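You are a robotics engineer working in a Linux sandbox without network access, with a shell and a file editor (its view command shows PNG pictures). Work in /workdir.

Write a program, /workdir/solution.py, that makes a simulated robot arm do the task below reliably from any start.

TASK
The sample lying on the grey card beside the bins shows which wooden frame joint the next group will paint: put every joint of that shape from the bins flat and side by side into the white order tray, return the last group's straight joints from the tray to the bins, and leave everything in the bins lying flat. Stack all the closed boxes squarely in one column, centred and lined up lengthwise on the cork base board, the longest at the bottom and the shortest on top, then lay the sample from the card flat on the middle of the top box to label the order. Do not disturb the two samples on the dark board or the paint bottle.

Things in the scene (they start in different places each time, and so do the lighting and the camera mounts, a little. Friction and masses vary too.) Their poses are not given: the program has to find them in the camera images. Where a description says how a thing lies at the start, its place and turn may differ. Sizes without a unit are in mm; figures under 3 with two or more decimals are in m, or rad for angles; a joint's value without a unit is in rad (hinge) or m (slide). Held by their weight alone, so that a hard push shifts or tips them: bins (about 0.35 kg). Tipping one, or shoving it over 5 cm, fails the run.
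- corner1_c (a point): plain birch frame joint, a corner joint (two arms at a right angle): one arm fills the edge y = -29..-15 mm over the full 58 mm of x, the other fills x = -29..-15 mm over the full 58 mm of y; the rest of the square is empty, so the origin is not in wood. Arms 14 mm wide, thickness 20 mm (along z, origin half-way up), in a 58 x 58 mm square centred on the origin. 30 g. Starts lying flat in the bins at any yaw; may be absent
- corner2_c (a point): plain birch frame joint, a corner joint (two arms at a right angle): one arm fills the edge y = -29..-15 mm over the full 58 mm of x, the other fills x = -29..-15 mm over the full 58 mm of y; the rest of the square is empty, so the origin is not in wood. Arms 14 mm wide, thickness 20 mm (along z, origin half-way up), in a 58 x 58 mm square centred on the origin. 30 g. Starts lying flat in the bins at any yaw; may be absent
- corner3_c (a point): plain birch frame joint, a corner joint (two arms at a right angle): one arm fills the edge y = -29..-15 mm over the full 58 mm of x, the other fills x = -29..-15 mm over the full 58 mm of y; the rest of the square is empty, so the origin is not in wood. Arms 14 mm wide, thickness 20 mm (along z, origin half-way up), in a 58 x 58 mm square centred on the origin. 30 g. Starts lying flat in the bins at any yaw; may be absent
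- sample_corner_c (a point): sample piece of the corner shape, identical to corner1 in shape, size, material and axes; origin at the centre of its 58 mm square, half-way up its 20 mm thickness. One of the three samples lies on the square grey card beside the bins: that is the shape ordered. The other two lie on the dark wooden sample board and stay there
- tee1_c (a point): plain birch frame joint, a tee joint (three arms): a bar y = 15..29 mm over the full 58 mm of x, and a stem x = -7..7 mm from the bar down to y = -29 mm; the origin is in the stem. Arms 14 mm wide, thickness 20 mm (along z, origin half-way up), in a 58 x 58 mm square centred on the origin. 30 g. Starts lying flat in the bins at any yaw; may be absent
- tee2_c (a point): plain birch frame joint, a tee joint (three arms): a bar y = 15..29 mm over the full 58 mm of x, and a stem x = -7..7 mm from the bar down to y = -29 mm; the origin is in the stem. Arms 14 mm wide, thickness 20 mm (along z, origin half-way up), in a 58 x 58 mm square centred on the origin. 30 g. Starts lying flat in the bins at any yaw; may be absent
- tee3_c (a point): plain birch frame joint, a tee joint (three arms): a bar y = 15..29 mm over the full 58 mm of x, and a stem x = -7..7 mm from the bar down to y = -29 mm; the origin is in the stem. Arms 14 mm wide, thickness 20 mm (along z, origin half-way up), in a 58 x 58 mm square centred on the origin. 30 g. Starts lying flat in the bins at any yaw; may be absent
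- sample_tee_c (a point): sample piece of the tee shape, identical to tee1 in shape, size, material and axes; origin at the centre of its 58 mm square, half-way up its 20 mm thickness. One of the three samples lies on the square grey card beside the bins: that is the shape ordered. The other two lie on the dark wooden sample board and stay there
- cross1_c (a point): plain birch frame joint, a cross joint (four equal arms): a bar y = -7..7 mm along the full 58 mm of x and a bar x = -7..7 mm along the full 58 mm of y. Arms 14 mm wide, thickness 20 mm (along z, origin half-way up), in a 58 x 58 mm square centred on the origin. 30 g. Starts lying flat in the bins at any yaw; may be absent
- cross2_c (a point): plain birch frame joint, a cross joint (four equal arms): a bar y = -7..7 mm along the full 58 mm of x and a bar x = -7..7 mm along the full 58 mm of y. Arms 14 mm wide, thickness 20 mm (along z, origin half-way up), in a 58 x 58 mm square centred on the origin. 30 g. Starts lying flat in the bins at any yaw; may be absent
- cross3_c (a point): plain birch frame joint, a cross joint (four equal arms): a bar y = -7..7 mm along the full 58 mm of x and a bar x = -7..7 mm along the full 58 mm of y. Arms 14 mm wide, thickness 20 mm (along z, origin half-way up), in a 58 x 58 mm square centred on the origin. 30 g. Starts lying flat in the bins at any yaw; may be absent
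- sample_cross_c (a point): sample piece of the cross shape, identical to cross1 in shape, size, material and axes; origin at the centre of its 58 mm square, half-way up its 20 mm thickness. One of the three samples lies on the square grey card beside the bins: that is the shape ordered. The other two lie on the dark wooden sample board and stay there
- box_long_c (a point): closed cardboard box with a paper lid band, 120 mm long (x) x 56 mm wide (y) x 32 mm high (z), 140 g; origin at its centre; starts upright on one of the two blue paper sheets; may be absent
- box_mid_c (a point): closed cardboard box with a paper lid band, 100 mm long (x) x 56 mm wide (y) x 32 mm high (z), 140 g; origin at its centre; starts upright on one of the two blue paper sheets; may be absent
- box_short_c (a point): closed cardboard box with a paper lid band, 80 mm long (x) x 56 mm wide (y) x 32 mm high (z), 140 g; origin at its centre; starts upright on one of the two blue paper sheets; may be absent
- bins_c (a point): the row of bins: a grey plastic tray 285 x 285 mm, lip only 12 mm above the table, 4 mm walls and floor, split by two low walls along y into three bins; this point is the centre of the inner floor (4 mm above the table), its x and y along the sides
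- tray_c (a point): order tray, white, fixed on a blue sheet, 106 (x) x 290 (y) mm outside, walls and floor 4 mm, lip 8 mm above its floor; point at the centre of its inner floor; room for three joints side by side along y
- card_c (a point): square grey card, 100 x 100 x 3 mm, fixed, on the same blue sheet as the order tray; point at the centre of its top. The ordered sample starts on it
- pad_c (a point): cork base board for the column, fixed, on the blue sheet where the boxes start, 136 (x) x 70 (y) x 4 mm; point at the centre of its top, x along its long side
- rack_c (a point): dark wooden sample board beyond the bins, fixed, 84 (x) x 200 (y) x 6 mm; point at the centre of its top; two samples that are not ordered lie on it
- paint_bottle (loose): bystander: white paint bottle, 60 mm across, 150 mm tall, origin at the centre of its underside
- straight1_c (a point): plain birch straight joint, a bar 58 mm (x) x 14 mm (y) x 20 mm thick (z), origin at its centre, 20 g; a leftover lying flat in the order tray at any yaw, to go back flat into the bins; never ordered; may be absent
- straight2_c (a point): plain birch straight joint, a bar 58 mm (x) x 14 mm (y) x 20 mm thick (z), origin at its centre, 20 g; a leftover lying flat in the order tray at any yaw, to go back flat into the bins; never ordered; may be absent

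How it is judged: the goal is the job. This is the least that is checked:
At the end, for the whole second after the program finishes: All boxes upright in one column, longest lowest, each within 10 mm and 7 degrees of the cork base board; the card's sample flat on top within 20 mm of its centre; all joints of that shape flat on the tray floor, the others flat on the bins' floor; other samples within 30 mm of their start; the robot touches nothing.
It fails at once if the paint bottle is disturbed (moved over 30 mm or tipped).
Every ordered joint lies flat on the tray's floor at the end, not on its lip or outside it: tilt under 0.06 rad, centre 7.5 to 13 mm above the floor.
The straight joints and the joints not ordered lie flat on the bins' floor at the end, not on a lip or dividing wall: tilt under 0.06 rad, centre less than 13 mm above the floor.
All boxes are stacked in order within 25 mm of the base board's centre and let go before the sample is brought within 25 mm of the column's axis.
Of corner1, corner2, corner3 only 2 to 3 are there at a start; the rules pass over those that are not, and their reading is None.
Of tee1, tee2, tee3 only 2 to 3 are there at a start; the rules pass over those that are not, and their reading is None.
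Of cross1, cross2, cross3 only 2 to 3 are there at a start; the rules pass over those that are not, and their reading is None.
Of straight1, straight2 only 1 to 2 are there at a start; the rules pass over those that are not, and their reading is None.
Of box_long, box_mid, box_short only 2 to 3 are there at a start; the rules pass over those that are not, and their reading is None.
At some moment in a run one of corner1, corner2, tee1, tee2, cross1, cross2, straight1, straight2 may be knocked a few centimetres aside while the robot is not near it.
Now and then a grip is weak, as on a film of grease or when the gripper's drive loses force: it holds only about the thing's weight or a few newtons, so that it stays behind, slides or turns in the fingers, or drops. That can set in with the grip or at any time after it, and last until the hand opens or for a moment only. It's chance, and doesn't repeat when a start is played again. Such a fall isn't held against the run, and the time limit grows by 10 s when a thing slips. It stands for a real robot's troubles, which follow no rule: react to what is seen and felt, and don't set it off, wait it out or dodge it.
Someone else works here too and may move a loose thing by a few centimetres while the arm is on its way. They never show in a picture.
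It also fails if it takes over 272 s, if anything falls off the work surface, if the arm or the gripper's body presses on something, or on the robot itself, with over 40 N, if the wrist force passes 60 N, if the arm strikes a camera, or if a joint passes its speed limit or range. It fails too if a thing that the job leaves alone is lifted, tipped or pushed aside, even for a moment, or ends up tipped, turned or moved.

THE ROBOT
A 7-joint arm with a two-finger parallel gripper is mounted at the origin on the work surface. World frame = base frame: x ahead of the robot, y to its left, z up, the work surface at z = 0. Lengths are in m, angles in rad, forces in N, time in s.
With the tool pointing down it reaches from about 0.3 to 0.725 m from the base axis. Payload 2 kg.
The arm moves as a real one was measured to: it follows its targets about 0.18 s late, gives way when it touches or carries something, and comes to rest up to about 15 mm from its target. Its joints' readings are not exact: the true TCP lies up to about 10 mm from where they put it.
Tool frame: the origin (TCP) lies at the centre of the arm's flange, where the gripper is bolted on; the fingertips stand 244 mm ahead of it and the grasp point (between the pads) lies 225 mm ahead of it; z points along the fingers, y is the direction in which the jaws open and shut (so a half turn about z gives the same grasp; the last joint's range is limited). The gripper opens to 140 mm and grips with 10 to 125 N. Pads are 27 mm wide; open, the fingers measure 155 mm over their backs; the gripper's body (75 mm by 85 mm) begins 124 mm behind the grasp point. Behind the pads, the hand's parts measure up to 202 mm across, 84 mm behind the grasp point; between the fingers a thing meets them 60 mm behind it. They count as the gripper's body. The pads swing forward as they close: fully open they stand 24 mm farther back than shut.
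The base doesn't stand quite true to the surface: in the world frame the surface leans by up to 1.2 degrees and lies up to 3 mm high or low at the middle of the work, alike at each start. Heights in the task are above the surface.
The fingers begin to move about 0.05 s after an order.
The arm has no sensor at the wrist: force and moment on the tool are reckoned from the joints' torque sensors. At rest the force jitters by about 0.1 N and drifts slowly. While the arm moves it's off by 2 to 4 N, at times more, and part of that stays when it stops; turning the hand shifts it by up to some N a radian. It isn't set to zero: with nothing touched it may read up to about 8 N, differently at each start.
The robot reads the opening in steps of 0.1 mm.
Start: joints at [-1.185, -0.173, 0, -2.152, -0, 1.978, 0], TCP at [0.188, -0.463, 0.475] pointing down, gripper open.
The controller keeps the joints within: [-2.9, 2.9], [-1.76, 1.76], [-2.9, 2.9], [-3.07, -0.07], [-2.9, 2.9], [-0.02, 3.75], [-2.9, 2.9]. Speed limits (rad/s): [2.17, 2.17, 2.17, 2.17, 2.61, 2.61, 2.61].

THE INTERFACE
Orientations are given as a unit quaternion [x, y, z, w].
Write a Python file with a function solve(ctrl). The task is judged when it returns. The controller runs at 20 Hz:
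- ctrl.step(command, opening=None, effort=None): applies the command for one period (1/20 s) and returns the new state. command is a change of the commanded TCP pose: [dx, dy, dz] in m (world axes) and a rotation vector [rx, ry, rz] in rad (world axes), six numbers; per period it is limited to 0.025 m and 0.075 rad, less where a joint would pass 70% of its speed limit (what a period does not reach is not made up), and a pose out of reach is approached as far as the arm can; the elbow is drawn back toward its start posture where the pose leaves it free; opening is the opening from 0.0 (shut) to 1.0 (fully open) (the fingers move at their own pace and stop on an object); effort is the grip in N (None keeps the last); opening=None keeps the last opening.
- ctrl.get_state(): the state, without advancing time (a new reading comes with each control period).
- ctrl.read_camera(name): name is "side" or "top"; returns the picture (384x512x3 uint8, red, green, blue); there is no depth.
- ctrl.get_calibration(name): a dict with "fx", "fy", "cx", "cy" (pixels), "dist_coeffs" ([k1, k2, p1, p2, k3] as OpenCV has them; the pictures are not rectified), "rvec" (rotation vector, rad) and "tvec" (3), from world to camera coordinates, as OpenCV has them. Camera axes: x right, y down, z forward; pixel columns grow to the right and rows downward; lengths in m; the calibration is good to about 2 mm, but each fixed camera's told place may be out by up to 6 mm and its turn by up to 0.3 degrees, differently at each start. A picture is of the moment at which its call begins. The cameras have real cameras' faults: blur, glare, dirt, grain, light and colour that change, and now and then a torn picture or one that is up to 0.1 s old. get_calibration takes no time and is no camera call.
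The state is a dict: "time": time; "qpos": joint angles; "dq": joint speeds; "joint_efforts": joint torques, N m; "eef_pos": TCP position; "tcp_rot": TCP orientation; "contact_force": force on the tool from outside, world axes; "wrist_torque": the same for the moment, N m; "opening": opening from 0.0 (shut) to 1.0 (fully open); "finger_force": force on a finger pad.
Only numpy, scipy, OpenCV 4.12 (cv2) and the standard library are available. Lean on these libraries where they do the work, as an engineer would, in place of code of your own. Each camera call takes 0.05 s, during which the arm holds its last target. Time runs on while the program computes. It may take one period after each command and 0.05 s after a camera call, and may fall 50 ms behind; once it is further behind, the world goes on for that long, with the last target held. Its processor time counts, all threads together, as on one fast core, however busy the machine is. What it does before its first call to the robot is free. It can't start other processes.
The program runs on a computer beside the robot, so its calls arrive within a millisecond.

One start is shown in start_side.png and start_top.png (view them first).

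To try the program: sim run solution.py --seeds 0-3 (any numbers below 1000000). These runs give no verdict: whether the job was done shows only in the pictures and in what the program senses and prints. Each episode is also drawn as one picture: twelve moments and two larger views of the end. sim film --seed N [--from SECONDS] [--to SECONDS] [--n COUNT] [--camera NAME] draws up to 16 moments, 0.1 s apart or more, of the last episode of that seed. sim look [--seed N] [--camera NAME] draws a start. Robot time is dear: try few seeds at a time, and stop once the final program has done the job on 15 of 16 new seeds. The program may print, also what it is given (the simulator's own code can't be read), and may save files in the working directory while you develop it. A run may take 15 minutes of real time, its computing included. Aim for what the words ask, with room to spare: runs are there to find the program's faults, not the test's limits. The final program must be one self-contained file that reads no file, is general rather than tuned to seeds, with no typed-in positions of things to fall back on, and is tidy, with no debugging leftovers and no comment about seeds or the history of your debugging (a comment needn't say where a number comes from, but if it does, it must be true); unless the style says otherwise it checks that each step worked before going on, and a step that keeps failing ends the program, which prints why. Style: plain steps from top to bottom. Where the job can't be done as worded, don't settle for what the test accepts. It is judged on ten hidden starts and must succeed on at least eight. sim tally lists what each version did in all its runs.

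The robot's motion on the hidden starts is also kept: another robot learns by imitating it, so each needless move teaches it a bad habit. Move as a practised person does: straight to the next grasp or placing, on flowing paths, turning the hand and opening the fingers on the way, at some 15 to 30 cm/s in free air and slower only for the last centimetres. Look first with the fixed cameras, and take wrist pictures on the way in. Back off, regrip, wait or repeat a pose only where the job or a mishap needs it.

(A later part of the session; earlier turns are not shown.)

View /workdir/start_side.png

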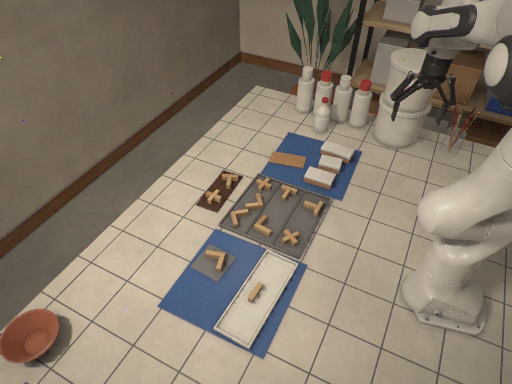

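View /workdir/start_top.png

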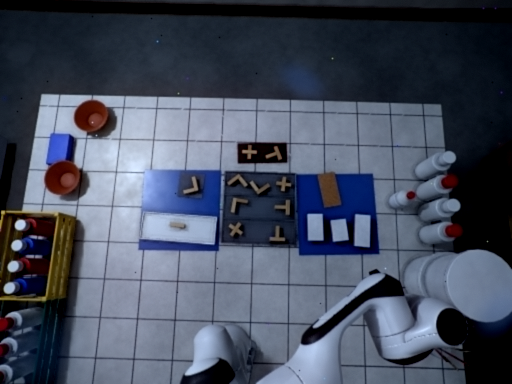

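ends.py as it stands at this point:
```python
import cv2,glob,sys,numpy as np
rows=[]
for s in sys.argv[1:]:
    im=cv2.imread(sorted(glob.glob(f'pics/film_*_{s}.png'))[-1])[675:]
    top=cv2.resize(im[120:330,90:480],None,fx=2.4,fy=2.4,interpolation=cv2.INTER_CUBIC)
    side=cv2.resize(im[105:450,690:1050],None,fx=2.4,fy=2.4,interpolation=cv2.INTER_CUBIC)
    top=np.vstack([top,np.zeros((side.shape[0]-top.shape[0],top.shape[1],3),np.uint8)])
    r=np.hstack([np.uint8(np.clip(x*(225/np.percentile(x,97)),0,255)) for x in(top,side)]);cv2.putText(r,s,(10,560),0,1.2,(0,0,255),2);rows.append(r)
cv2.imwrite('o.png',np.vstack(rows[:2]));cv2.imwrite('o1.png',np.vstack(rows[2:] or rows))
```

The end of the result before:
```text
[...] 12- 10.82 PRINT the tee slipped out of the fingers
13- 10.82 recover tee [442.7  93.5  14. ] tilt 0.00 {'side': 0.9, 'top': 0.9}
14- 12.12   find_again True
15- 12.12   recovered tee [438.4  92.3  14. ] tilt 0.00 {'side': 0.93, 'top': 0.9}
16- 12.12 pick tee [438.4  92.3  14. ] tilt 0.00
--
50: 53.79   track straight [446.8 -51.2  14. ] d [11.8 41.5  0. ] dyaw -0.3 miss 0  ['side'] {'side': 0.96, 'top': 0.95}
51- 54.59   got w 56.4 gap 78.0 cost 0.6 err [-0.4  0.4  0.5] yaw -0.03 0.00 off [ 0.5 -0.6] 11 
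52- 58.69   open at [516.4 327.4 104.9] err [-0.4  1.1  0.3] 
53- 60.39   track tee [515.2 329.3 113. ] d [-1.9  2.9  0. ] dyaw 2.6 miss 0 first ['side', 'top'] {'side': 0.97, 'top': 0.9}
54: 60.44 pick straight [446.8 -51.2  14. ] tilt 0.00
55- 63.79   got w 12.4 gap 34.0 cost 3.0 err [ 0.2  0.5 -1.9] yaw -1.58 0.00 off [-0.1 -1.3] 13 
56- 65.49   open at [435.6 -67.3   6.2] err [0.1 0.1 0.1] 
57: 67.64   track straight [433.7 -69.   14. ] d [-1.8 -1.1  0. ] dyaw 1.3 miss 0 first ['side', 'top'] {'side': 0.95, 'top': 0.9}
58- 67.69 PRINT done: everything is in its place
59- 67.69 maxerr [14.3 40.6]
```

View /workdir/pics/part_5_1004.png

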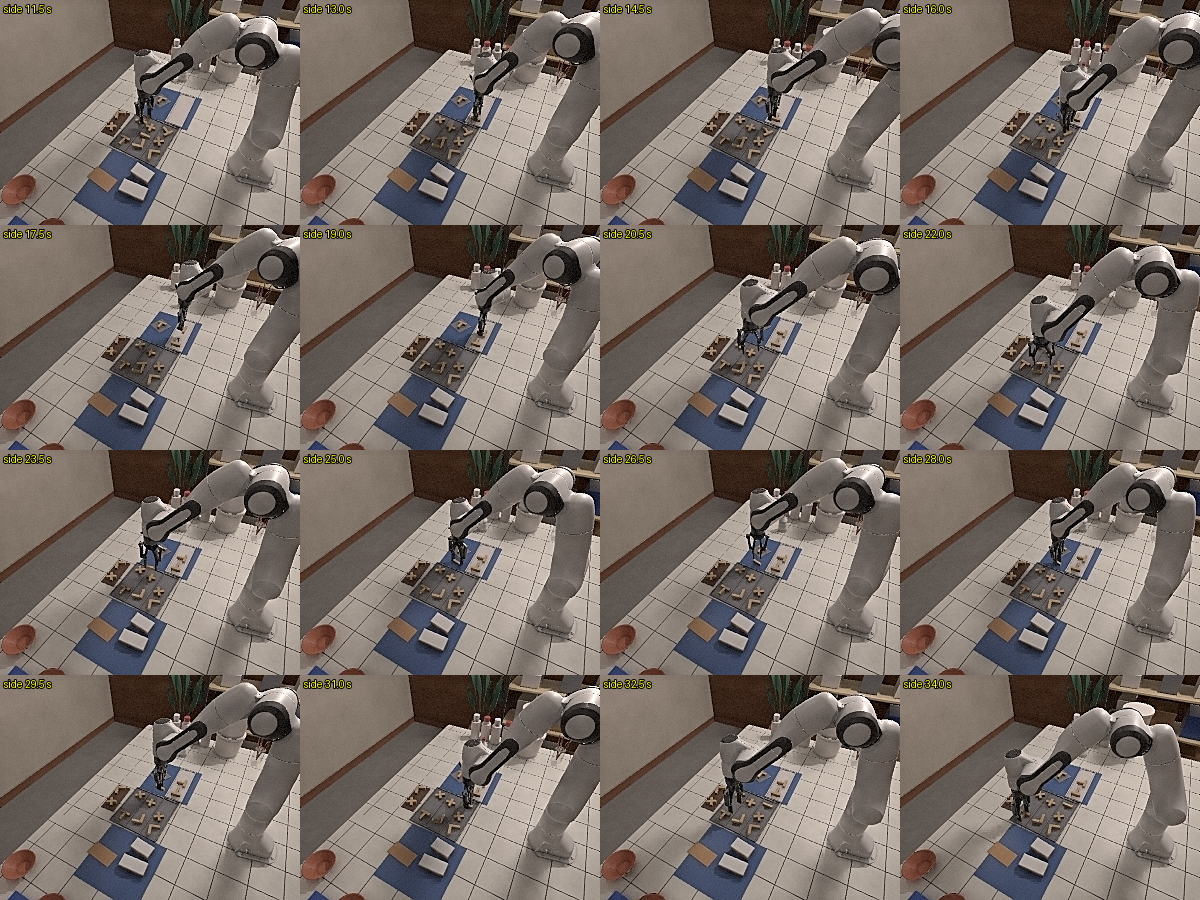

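```bash
cd /workdir && sim run solution.py --seeds 1008-1011 | sed 's/(forces smoothed.*limit)//'; python3 ends.py 1008 1009 1010 1011
```

View /workdir/o.png

View /workdir/o1.png

```text
seed 1008: ran (62.27 s, 1.22 s of it while the program computed)
  peaks : {'wrist_N': 7.25, 'joint_speed': 0.49}; upsets: ['cross1 knocked at 21.3 s']
  printed:
    ordered: tee
    the tee slipped out of the fingers
    done: everything is in its place
seed 1009: ran (53.31 s, 1.01 s of it while the program computed)
  peaks : {'wrist_N': 7.4, 'joint_speed': 0.53}; upsets: ['corner2 knocked at 10.5 s']
  printed:
    ordered: corner
    done: everything is in its place
seed 1010: ran (46.87 s, 1.22 s of it while the program computed)
  peaks : {'wrist_N': 7.21, 'joint_speed': 0.45}; upsets: ['cross2 knocked at 31.4 s']
  printed:
    ordered: cross
    the straight slipped out of the fingers
    done: everything is in its place
seed 1011: ran (58.54 s, 1.24 s of it while the program computed)
  peaks : {'wrist_N': 7.06, 'joint_speed': 0.53}; upsets: ['corner2 knocked at 8.5 s']
  printed:
    ordered: tee
    the straight slipped out of the fingers
    done: everything is in its place
seed 1008 drawn, picture: /workdir/pics/film_240_1008.png
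seed 1009 drawn, picture: /workdir/pics/film_240_1009.png
seed 1010 drawn, picture: /workdir/pics/film_240_1010.png
seed 1011 drawn, picture: /workdir/pics/film_240_1011.png
4 run
```

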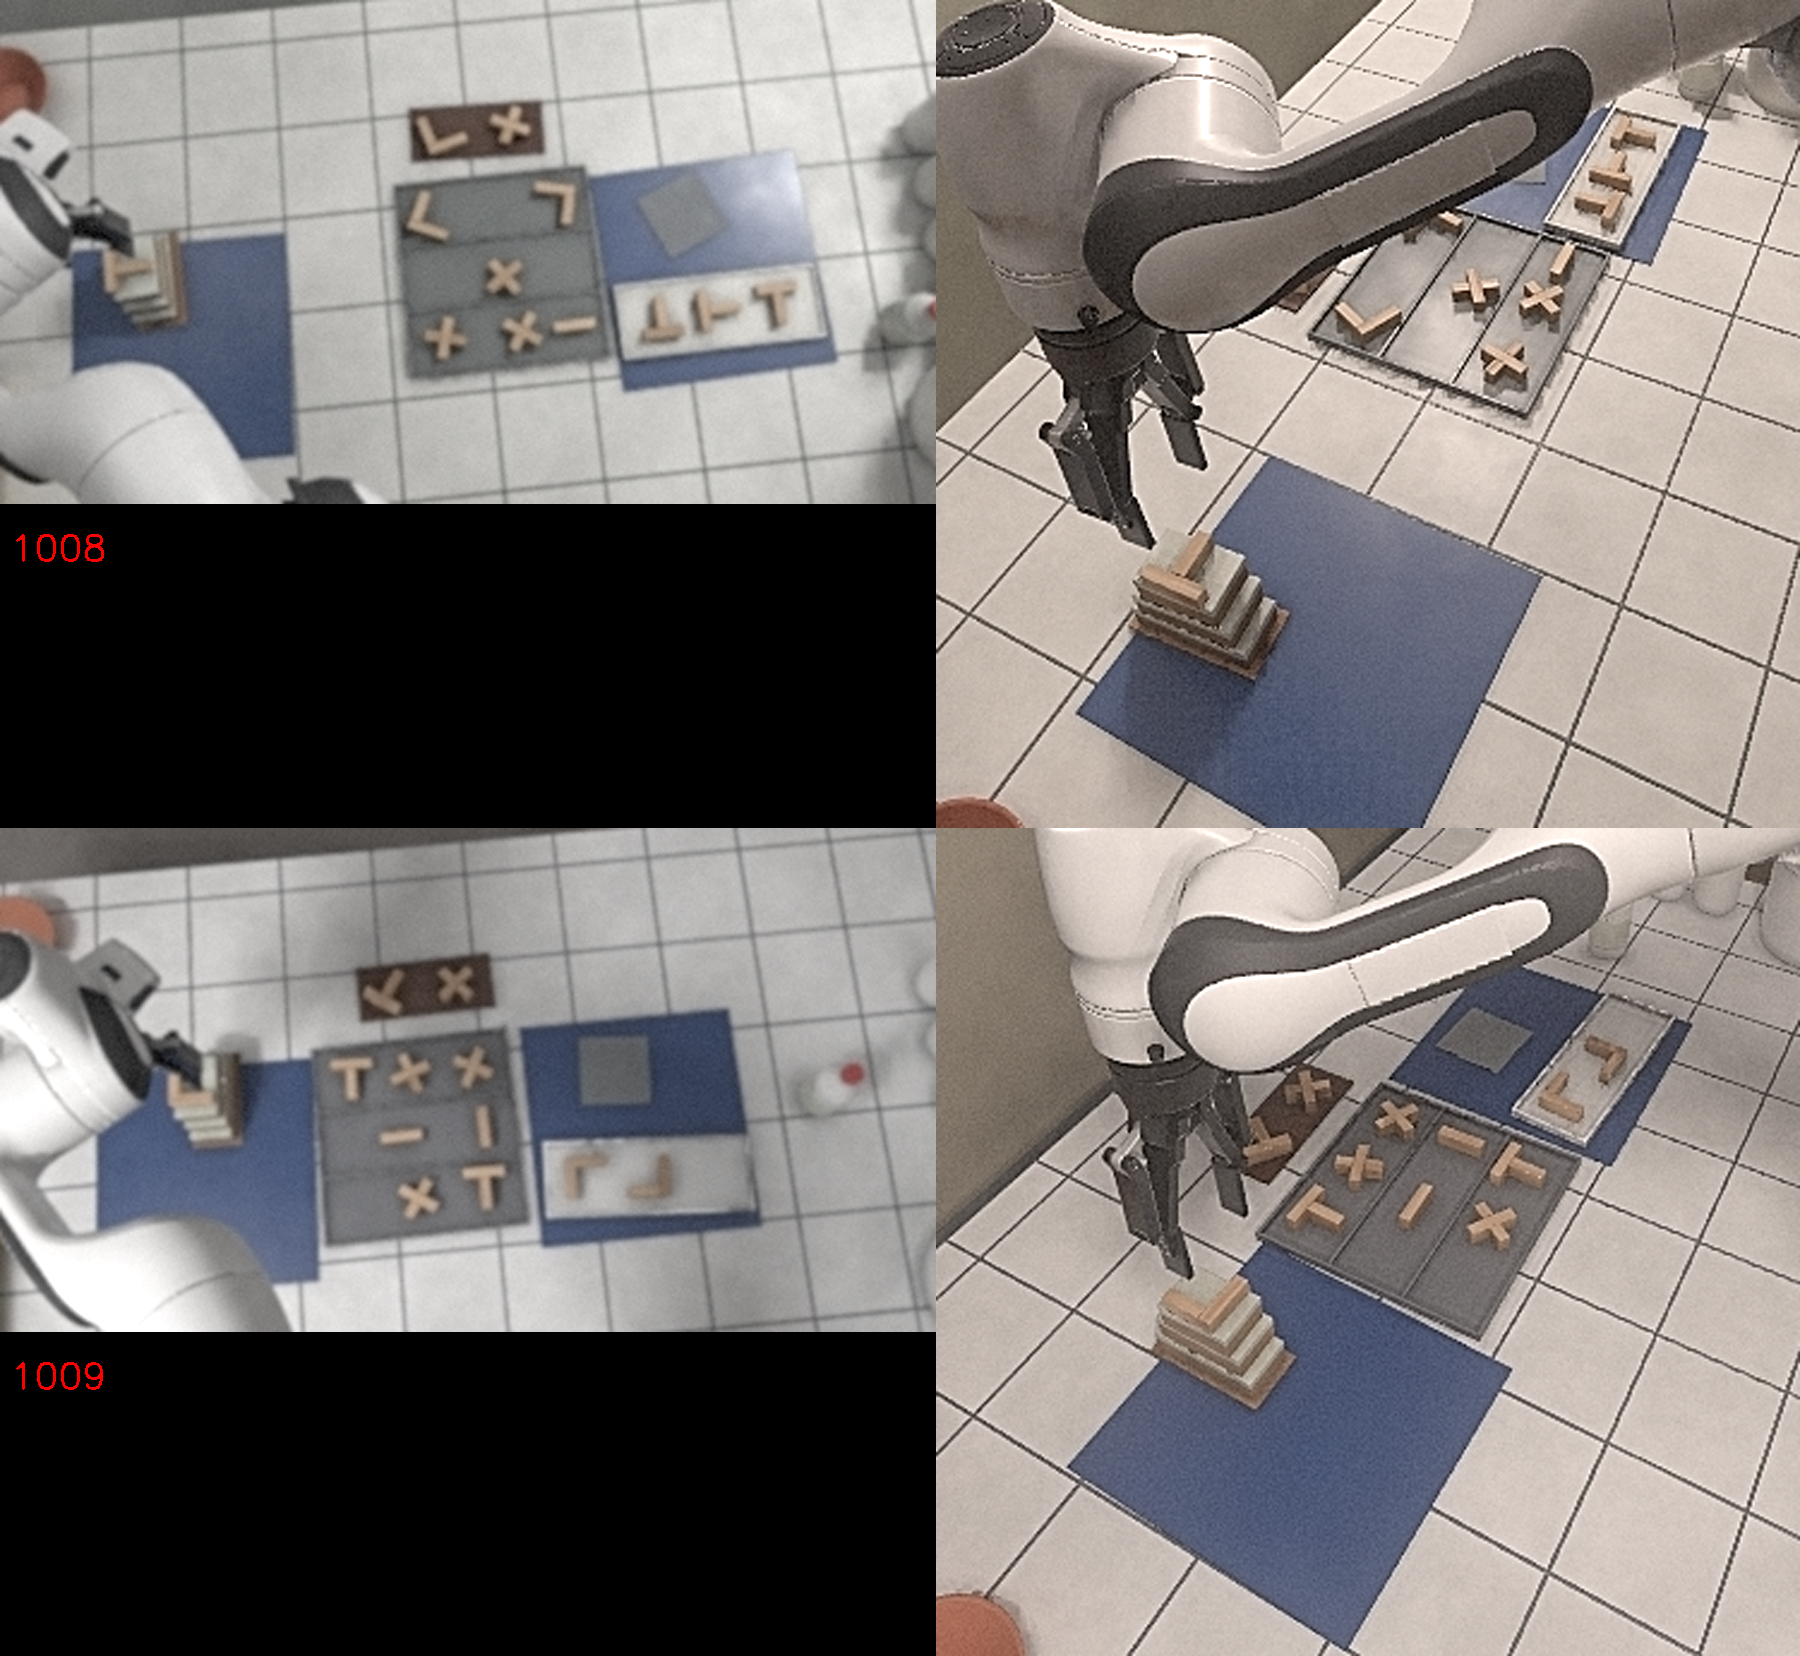

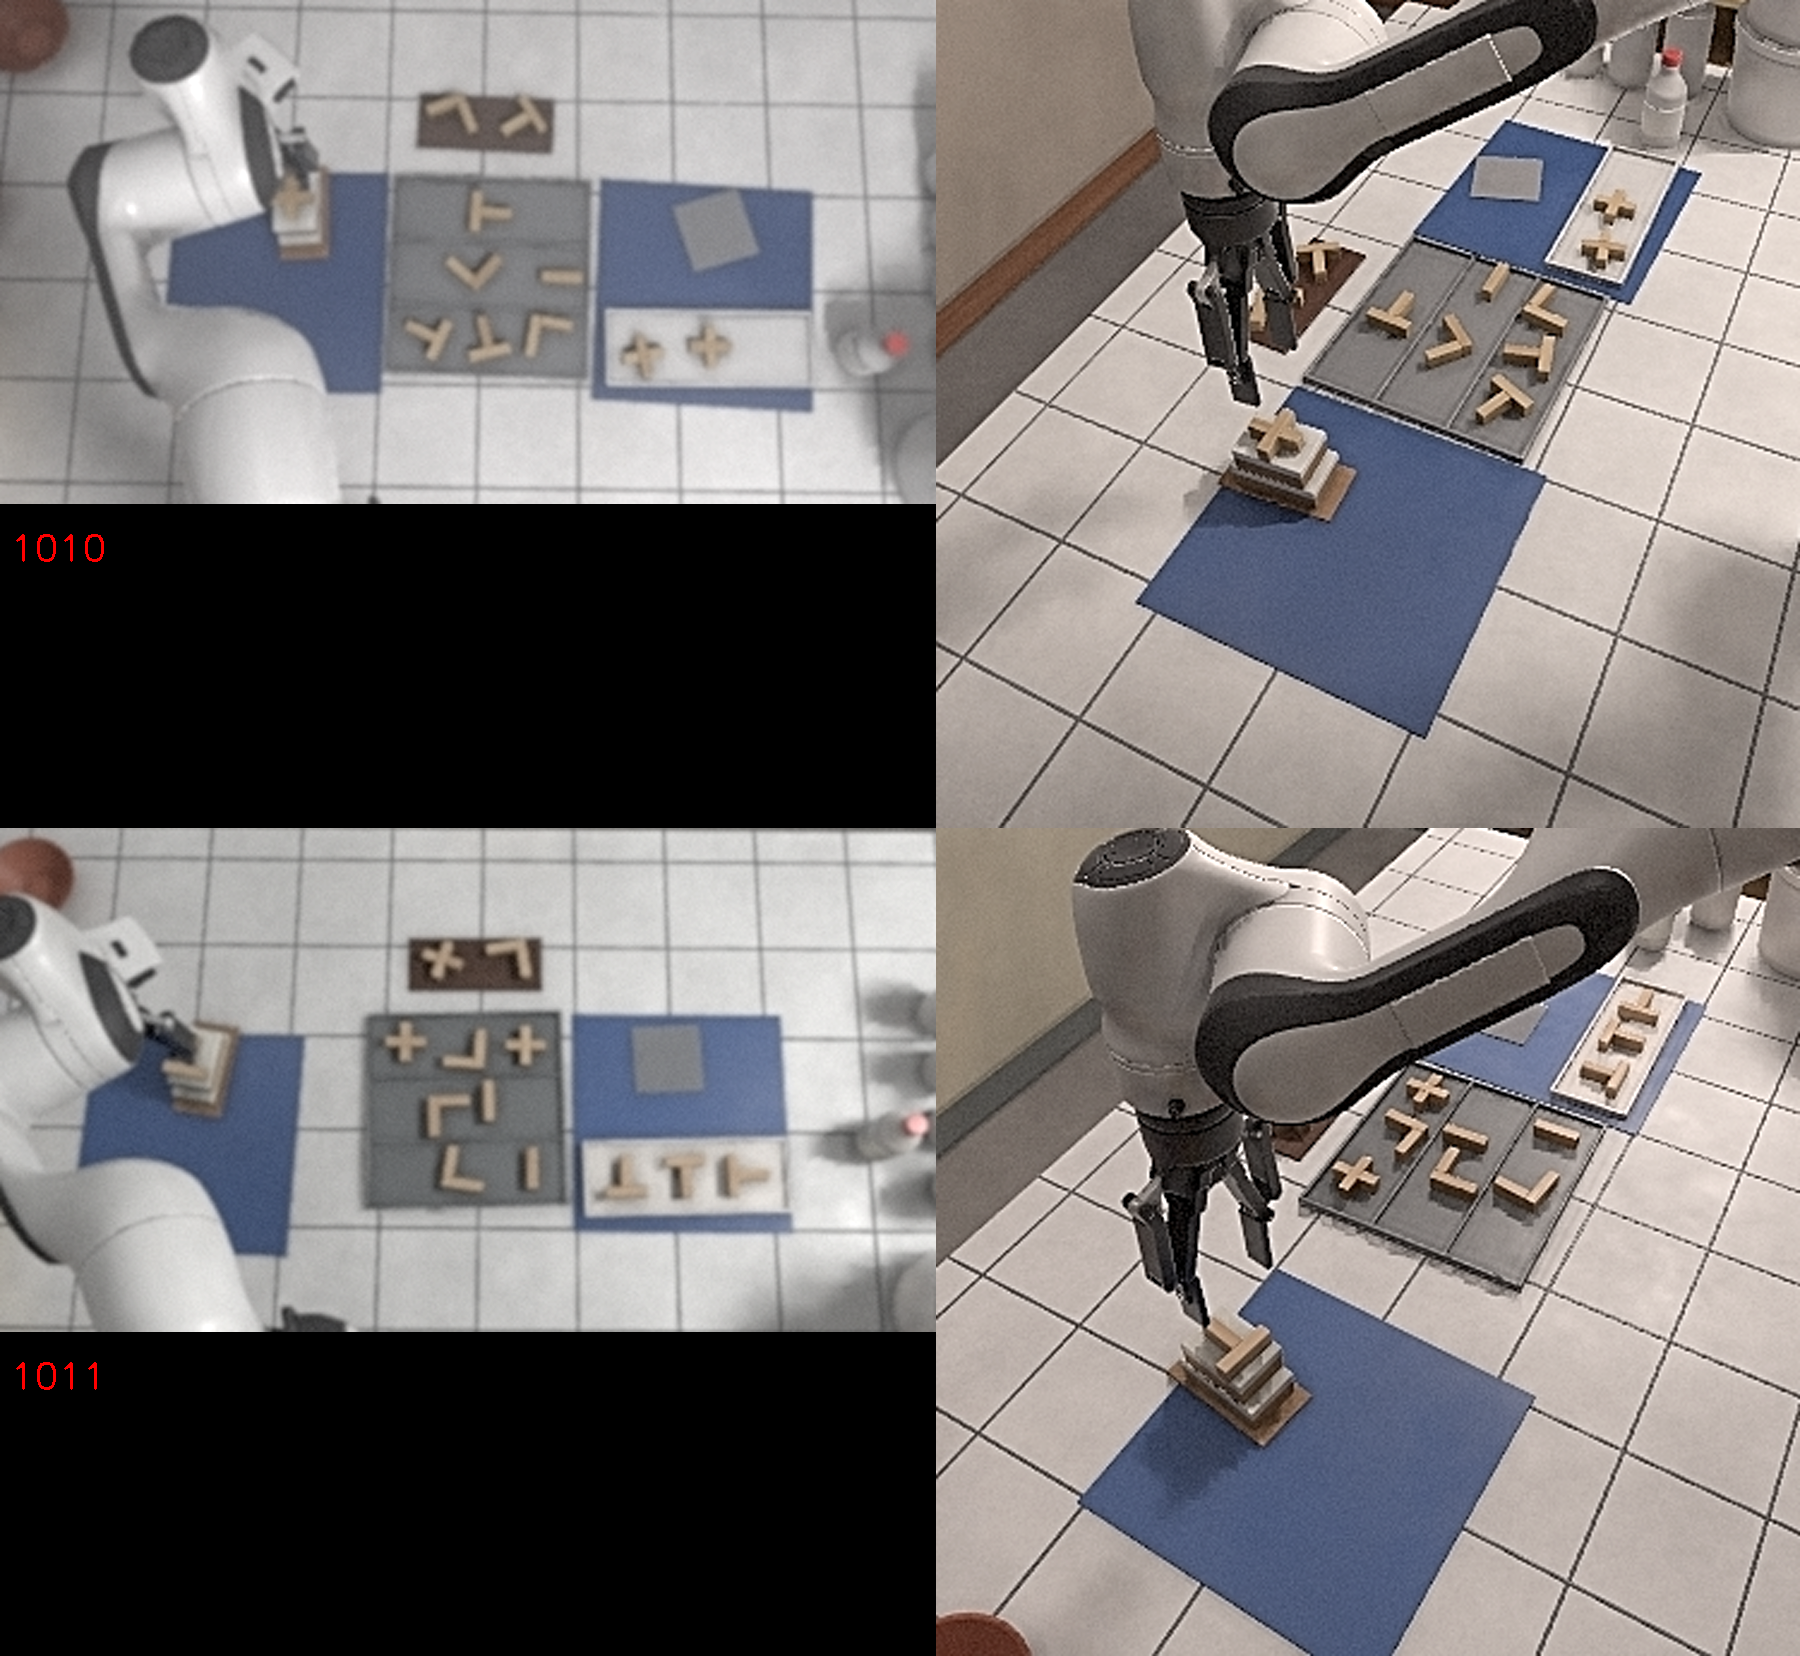

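```bash
cd /workdir && python3 - <<'E'
import cv2,numpy as np
im=cv2.imread('pics/film_240_1011.png')[675:]
a=im[190:290,235:335];b=im[195:295,865:965]
cv2.imwrite('o2.png',np.hstack([cv2.resize(x,(800,800),interpolation=cv2.INTER_CUBIC) for x in(a,b)]))
E
sim run solution.py --seeds 1012-1015 | sed 's/(forces smoothed.*limit)//'; python3 ends.py 1012 1013 1014 1015
```

View /workdir/o2.png

View /workdir/o.png

View /workdir/o1.png

```text
seed 1012: ran (55.64 s, 1.14 s of it while the program computed)
  peaks : {'wrist_N': 6.26, 'joint_speed': 0.51}; upsets: ['tee2 knocked at 27.1 s']
  printed:
    ordered: corner
    the straight slipped out of the fingers
    the long box slipped out of the fingers
    done: everything is in its place
seed 1013: ran (55.93 s, 1.02 s of it while the program computed)
  peaks : {'wrist_N': 6.24, 'joint_speed': 0.58}; upsets: ['tee1 knocked at 33.6 s']
  printed:
    ordered: tee
    done: everything is in its place
seed 1014: ran (78.59 s, 1.39 s of it while the program computed)
  peaks : {'wrist_N': 7.56, 'joint_speed': 0.5}; upsets: ['straight1 knocked at 43.0 s']
  printed:
    ordered: tee
    the tee slipped out of the fingers
    done: everything is in its place
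seed 1015: ran (69.15 s, 1.25 s of it while the program computed)
  peaks : {'wrist_N': 6.57, 'joint_speed': 0.48}; upsets: ['straight1 knocked at 41.9 s']
  printed:
    ordered: cross
    the straight slipped out of the fingers
    done: everything is in its place
seed 1012 drawn, picture: /workdir/pics/film_244_1012.png
seed 1013 drawn, picture: /workdir/pics/film_244_1013.png
seed 1014 drawn, picture: /workdir/pics/film_244_1014.png
seed 1015 drawn, picture: /workdir/pics/film_244_1015.png
4 run
```

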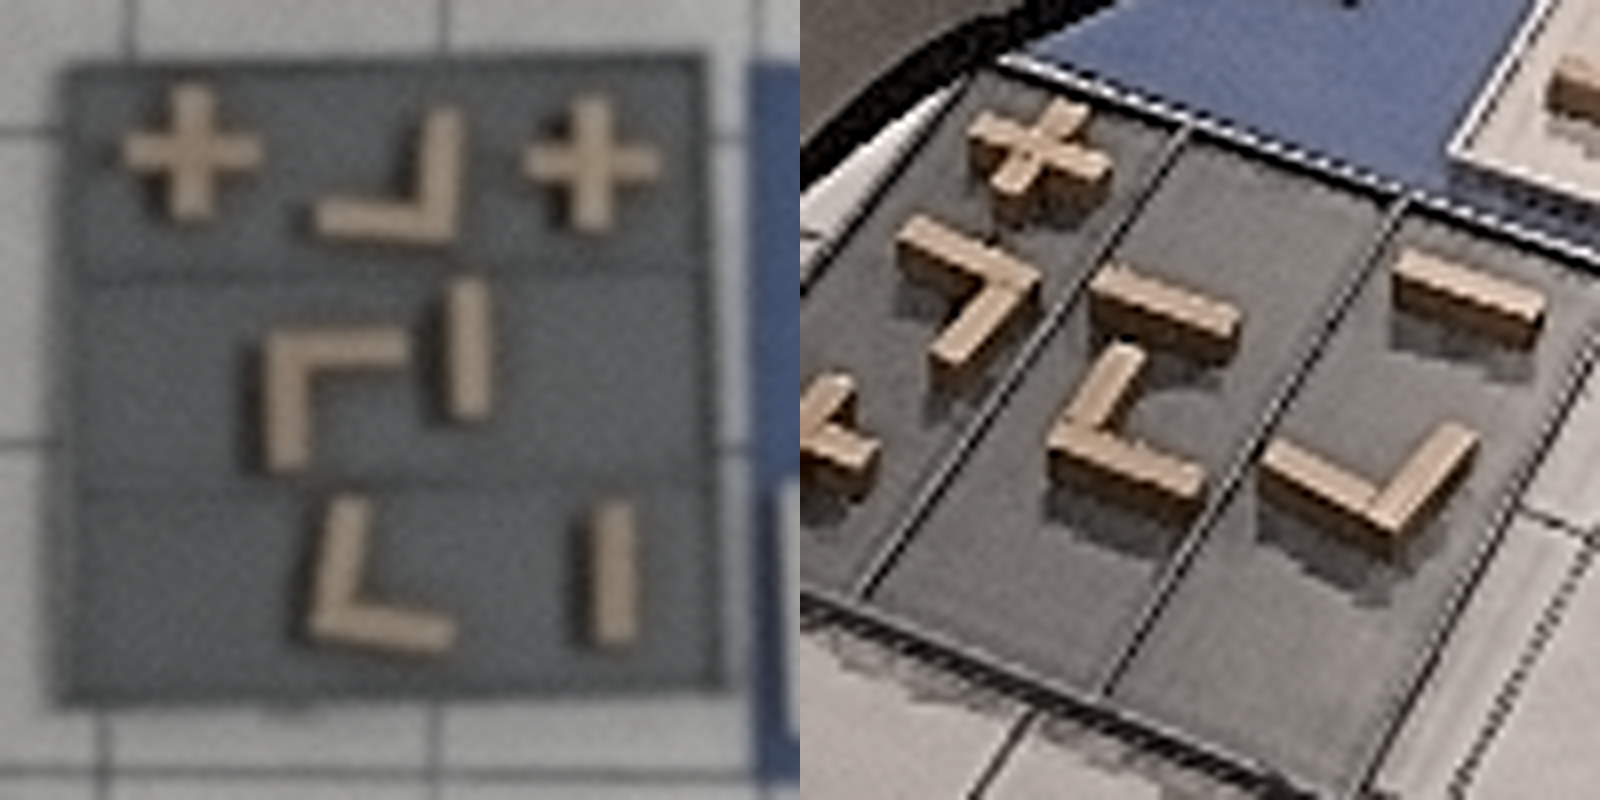

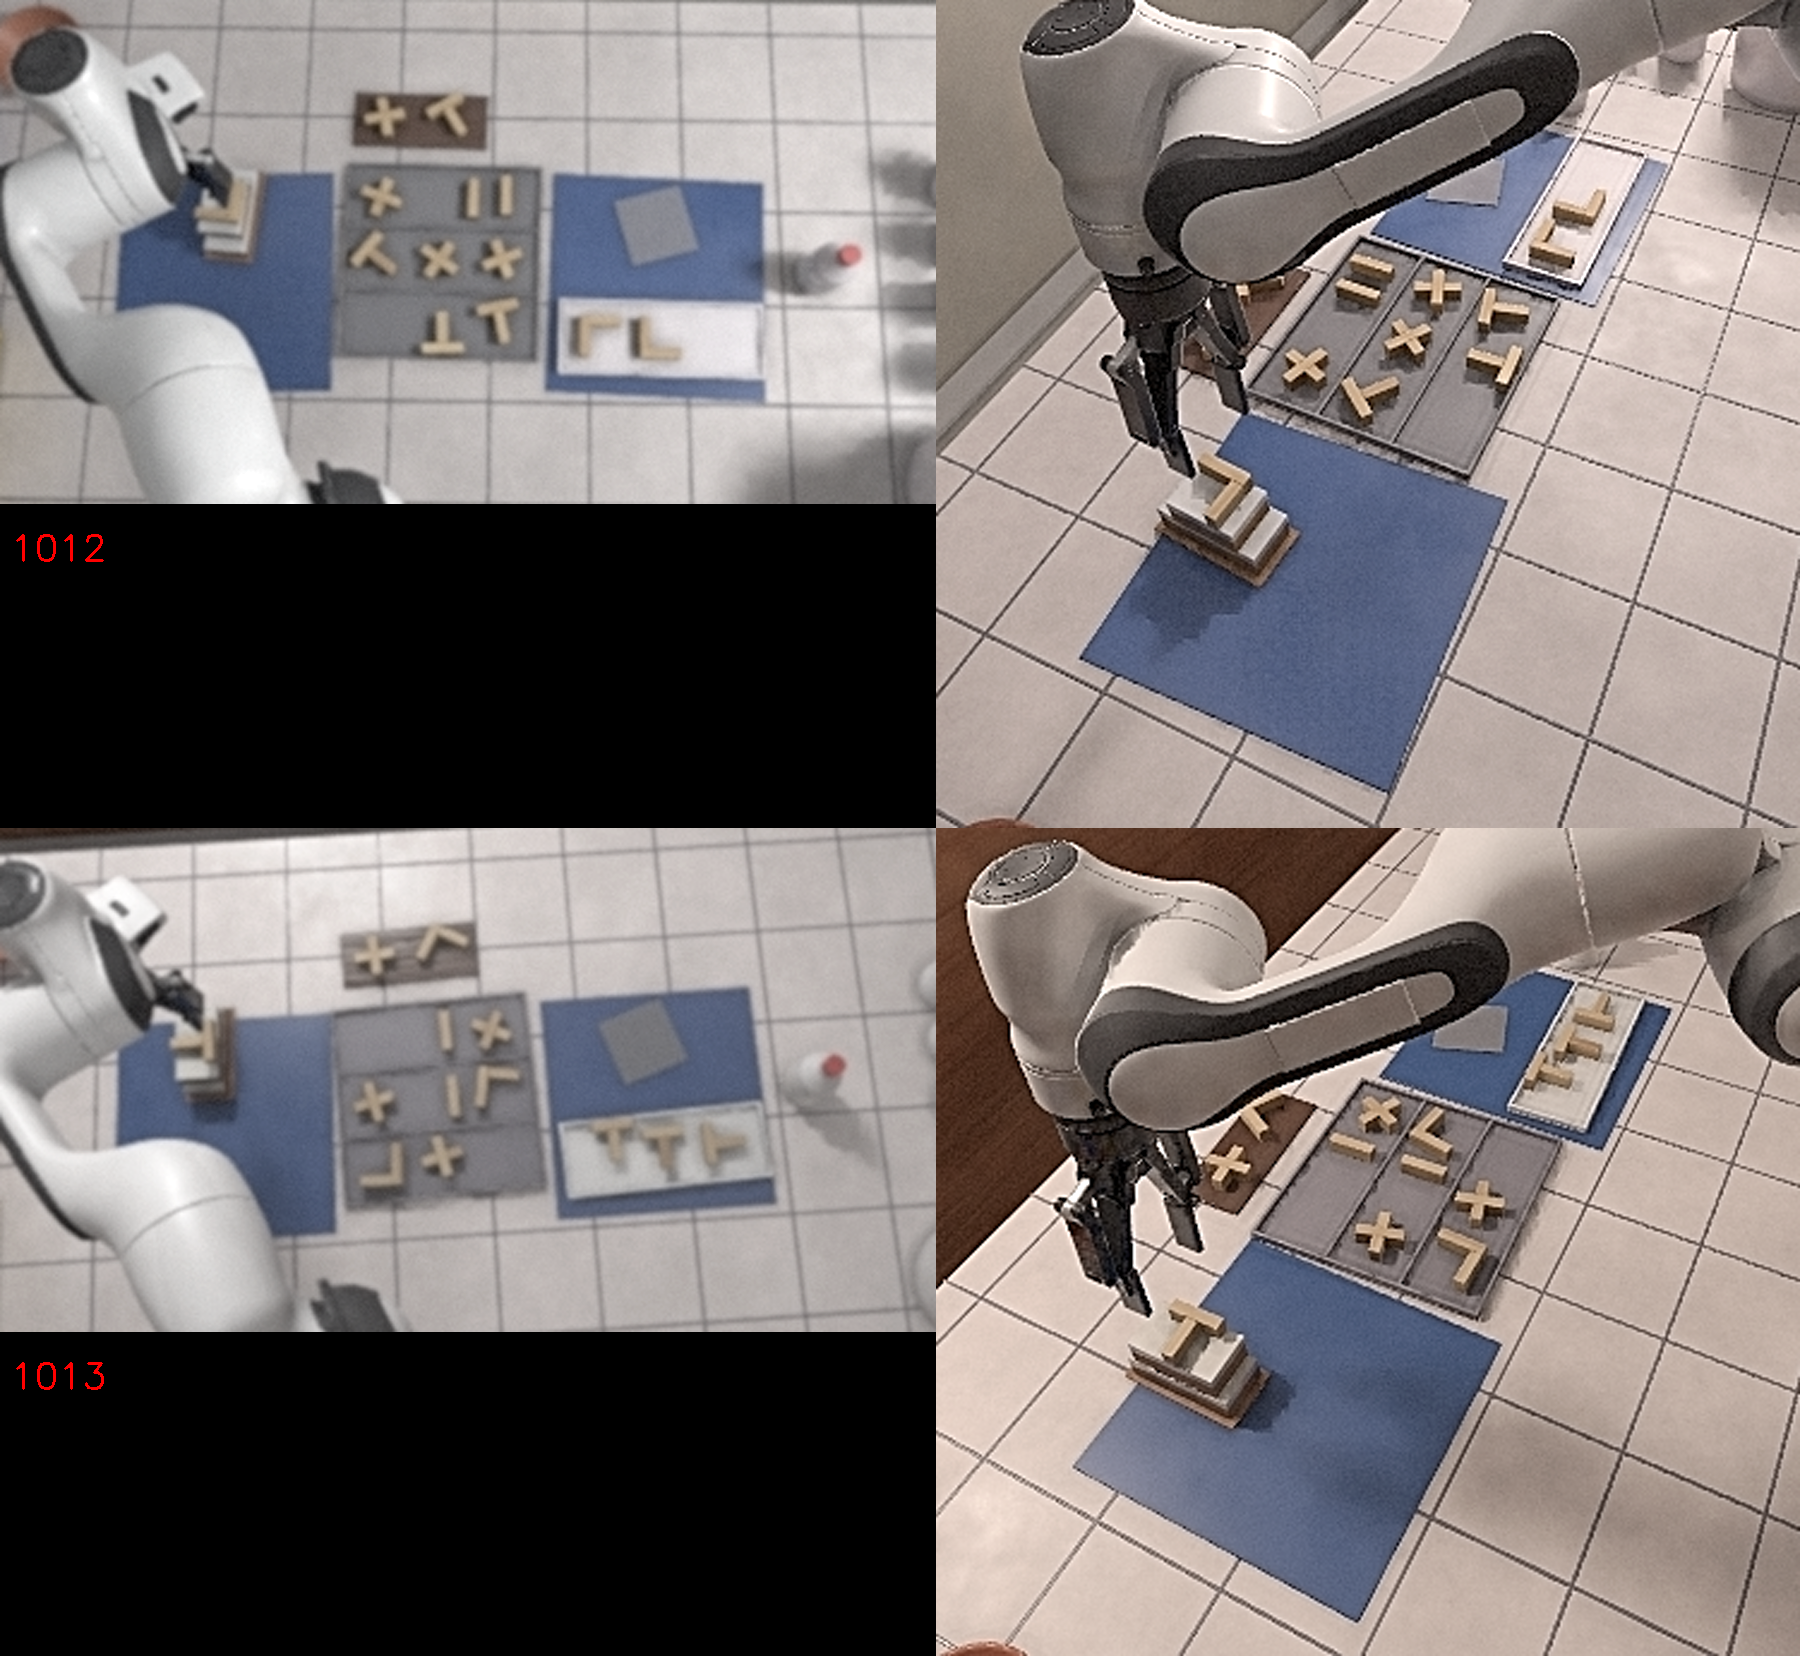

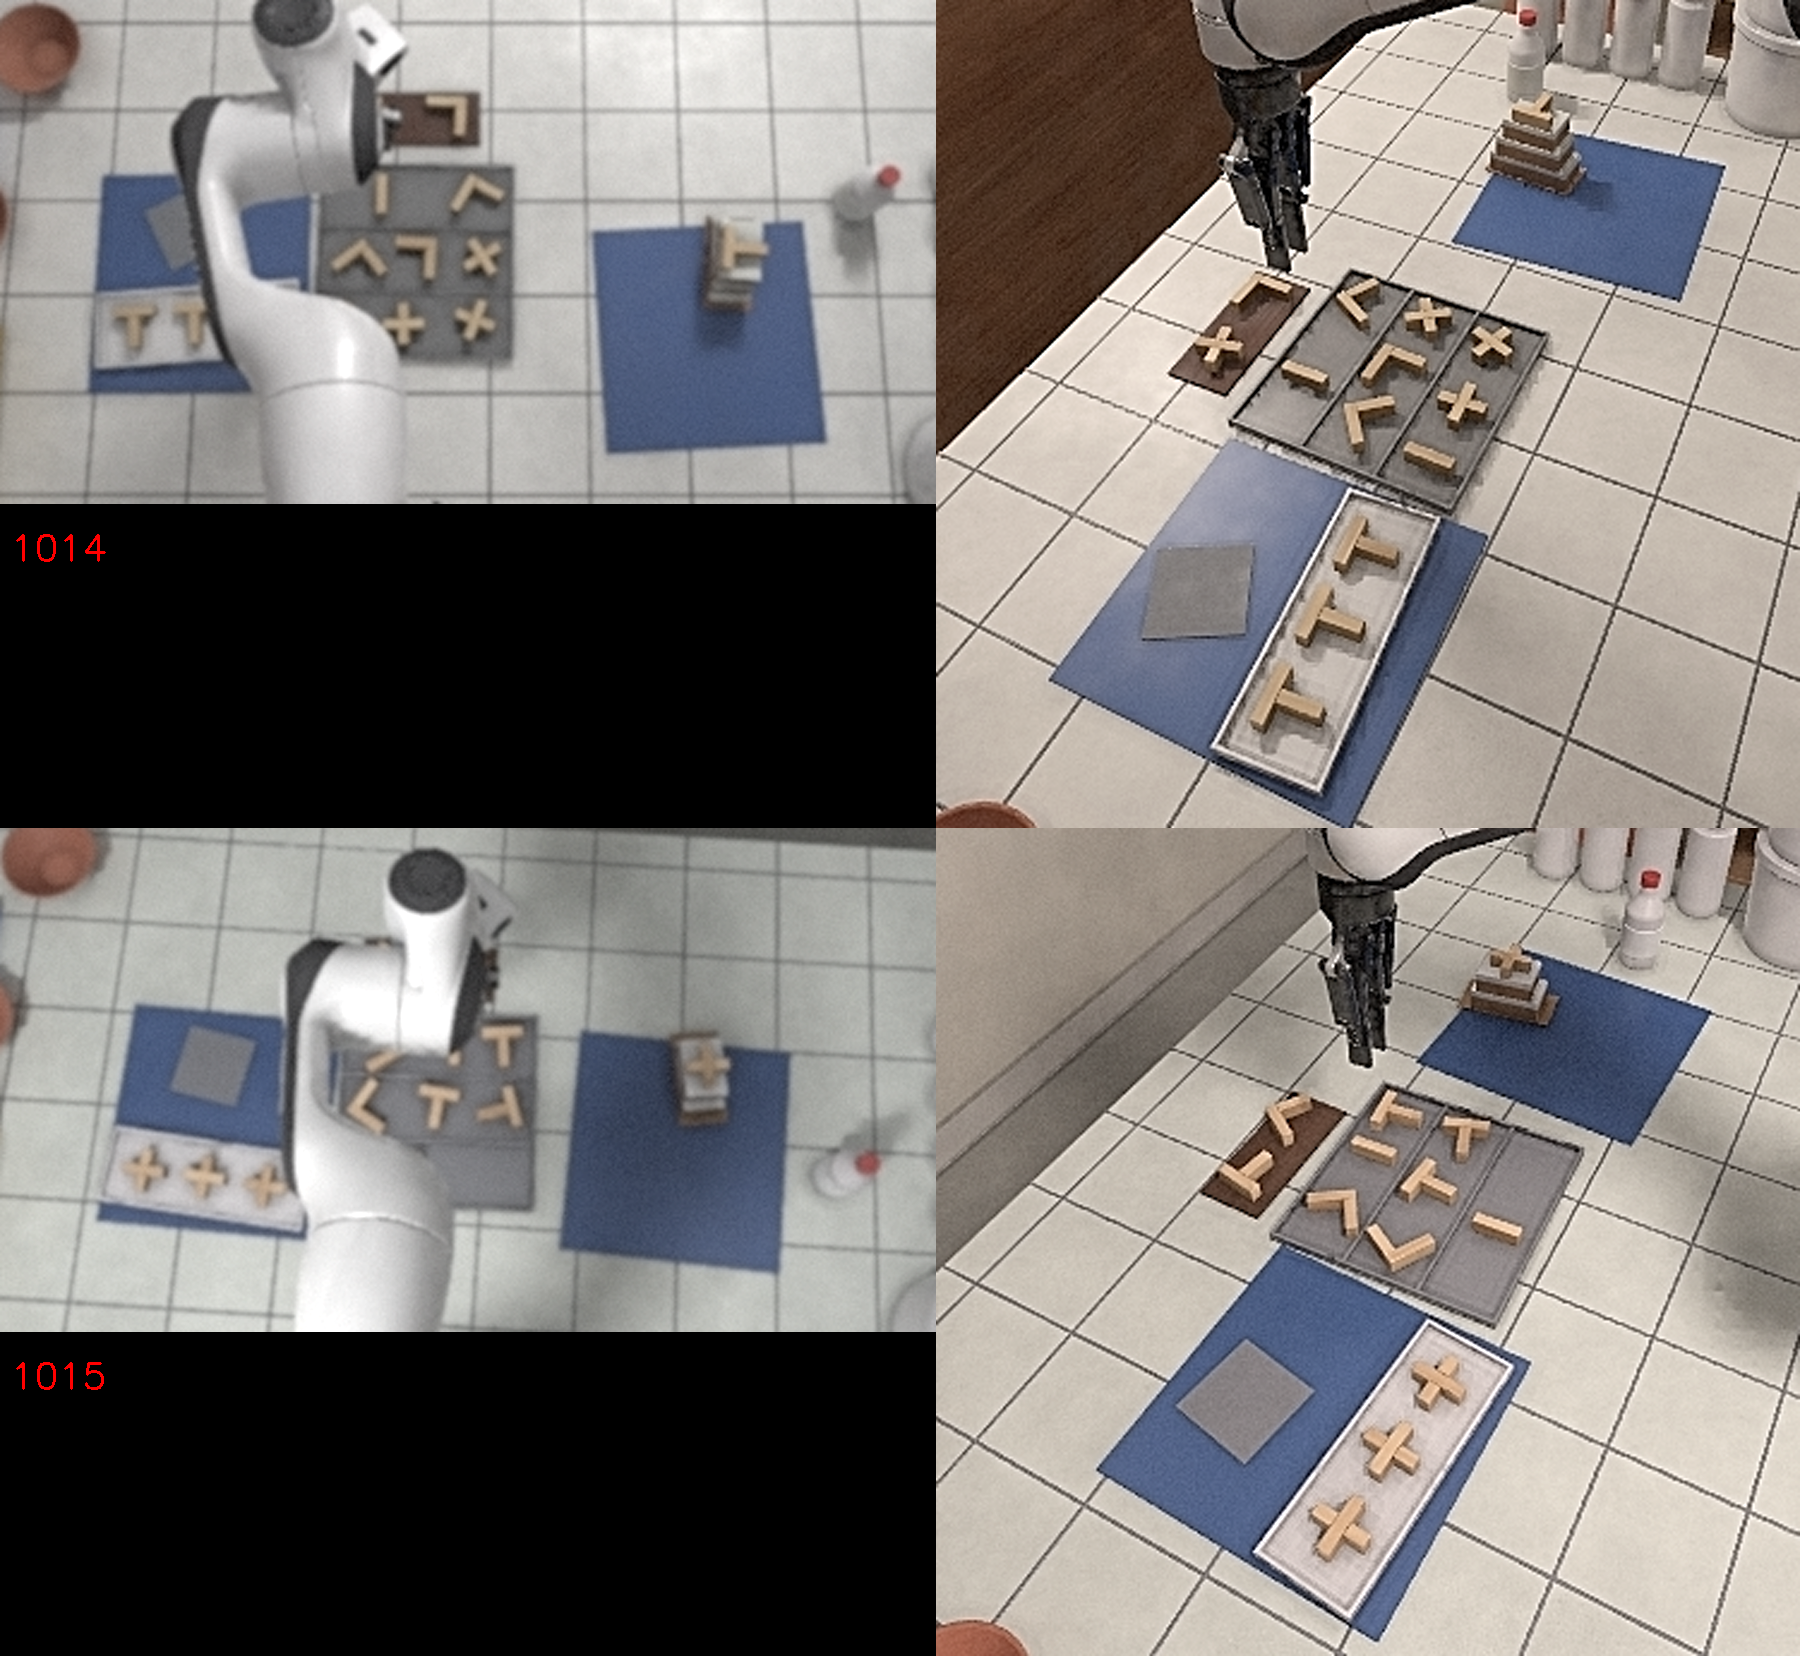

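```bash
cd /workdir && python3 - <<'E'
import cv2,numpy as np
im=cv2.imread('pics/film_244_1013.png')[675:]
a=im[205:305,315:415];b=im[160:240,920:1000]
cv2.imwrite('o2.png',np.hstack([cv2.resize(x,(800,800),interpolation=cv2.INTER_CUBIC) for x in(a,b)]))
E
cmp solution.py sol_v7.py && echo unchanged; sim tally | tail -32 | cut -c1-330
```

View /workdir/o2.png

```text
unchanged
version 1, probe.py: 2 runs, on seeds 0-1; peak wrist force 0 N, highest fall 0 mm, largest shift of a thing to be left alone 0 mm
version 2, probe.py: 180 runs, on seeds 0-179; peak wrist force 0 N, highest fall 0 mm, largest shift of a thing to be left alone 0 mm
version 3, exp1.py: 2 runs, on seeds 0,2; peak wrist force 14 N, highest fall 0 mm, largest shift of a thing to be left alone 0 mm
version 4, dev.py: 1 runs, on seeds 1; peak wrist force 18 N, highest fall 0 mm, largest shift of a thing to be left alone 0 mm
version 5, dev.py: 8 runs, on seeds 2-9; peak wrist force 21 N, highest fall 0 mm, largest shift of a thing to be left alone 0 mm
version 6, exp2.py: 1 runs, on seeds 0; peak wrist force 7 N, highest fall 0 mm, largest shift of a thing to be left alone 0 mm
version 7, dev.py: 3 runs, on seeds 5,10-11; peak wrist force 17 N, highest fall 4 mm, largest shift of a thing to be left alone 0 mm
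version 8, dev.py: 4 runs, on seeds 11-14; peak wrist force 23 N, highest fall 62 mm, largest shift of a thing to be left alone 0 mm
version 9, dev.py: 8 runs, on seeds 12,15-19; peak wrist force 17 N, highest fall 63 mm, largest shift of a thing to be left alone 0 mm
version 10, dev.py: 14 runs, on seeds 5,20-27; peak wrist force 33 N, highest fall 43 mm, largest shift of a thing to be left alone 0 mm
version 11, dev.py: 5 runs, on seeds 36,39,58-59,76; peak wrist force 8 N, highest fall 0 mm, largest shift of a thing to be left alone 0 mm
version 12, solution.py as it stands: 16 runs, on seeds 1000-1015; peak wrist force 8 N, highest fall 0 mm, largest shift of a thing to be left alone 0 mm
```

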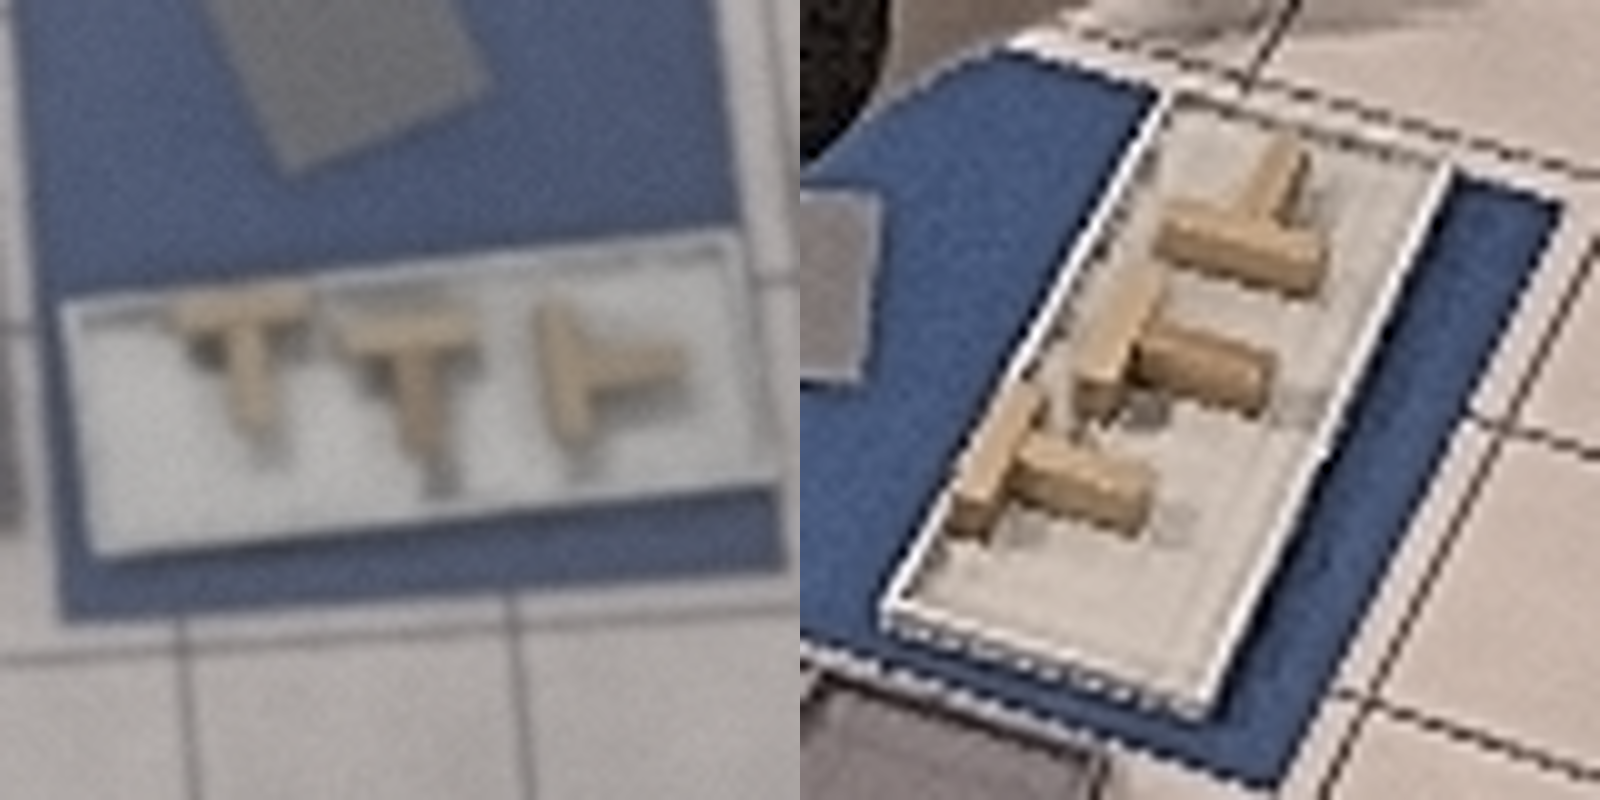

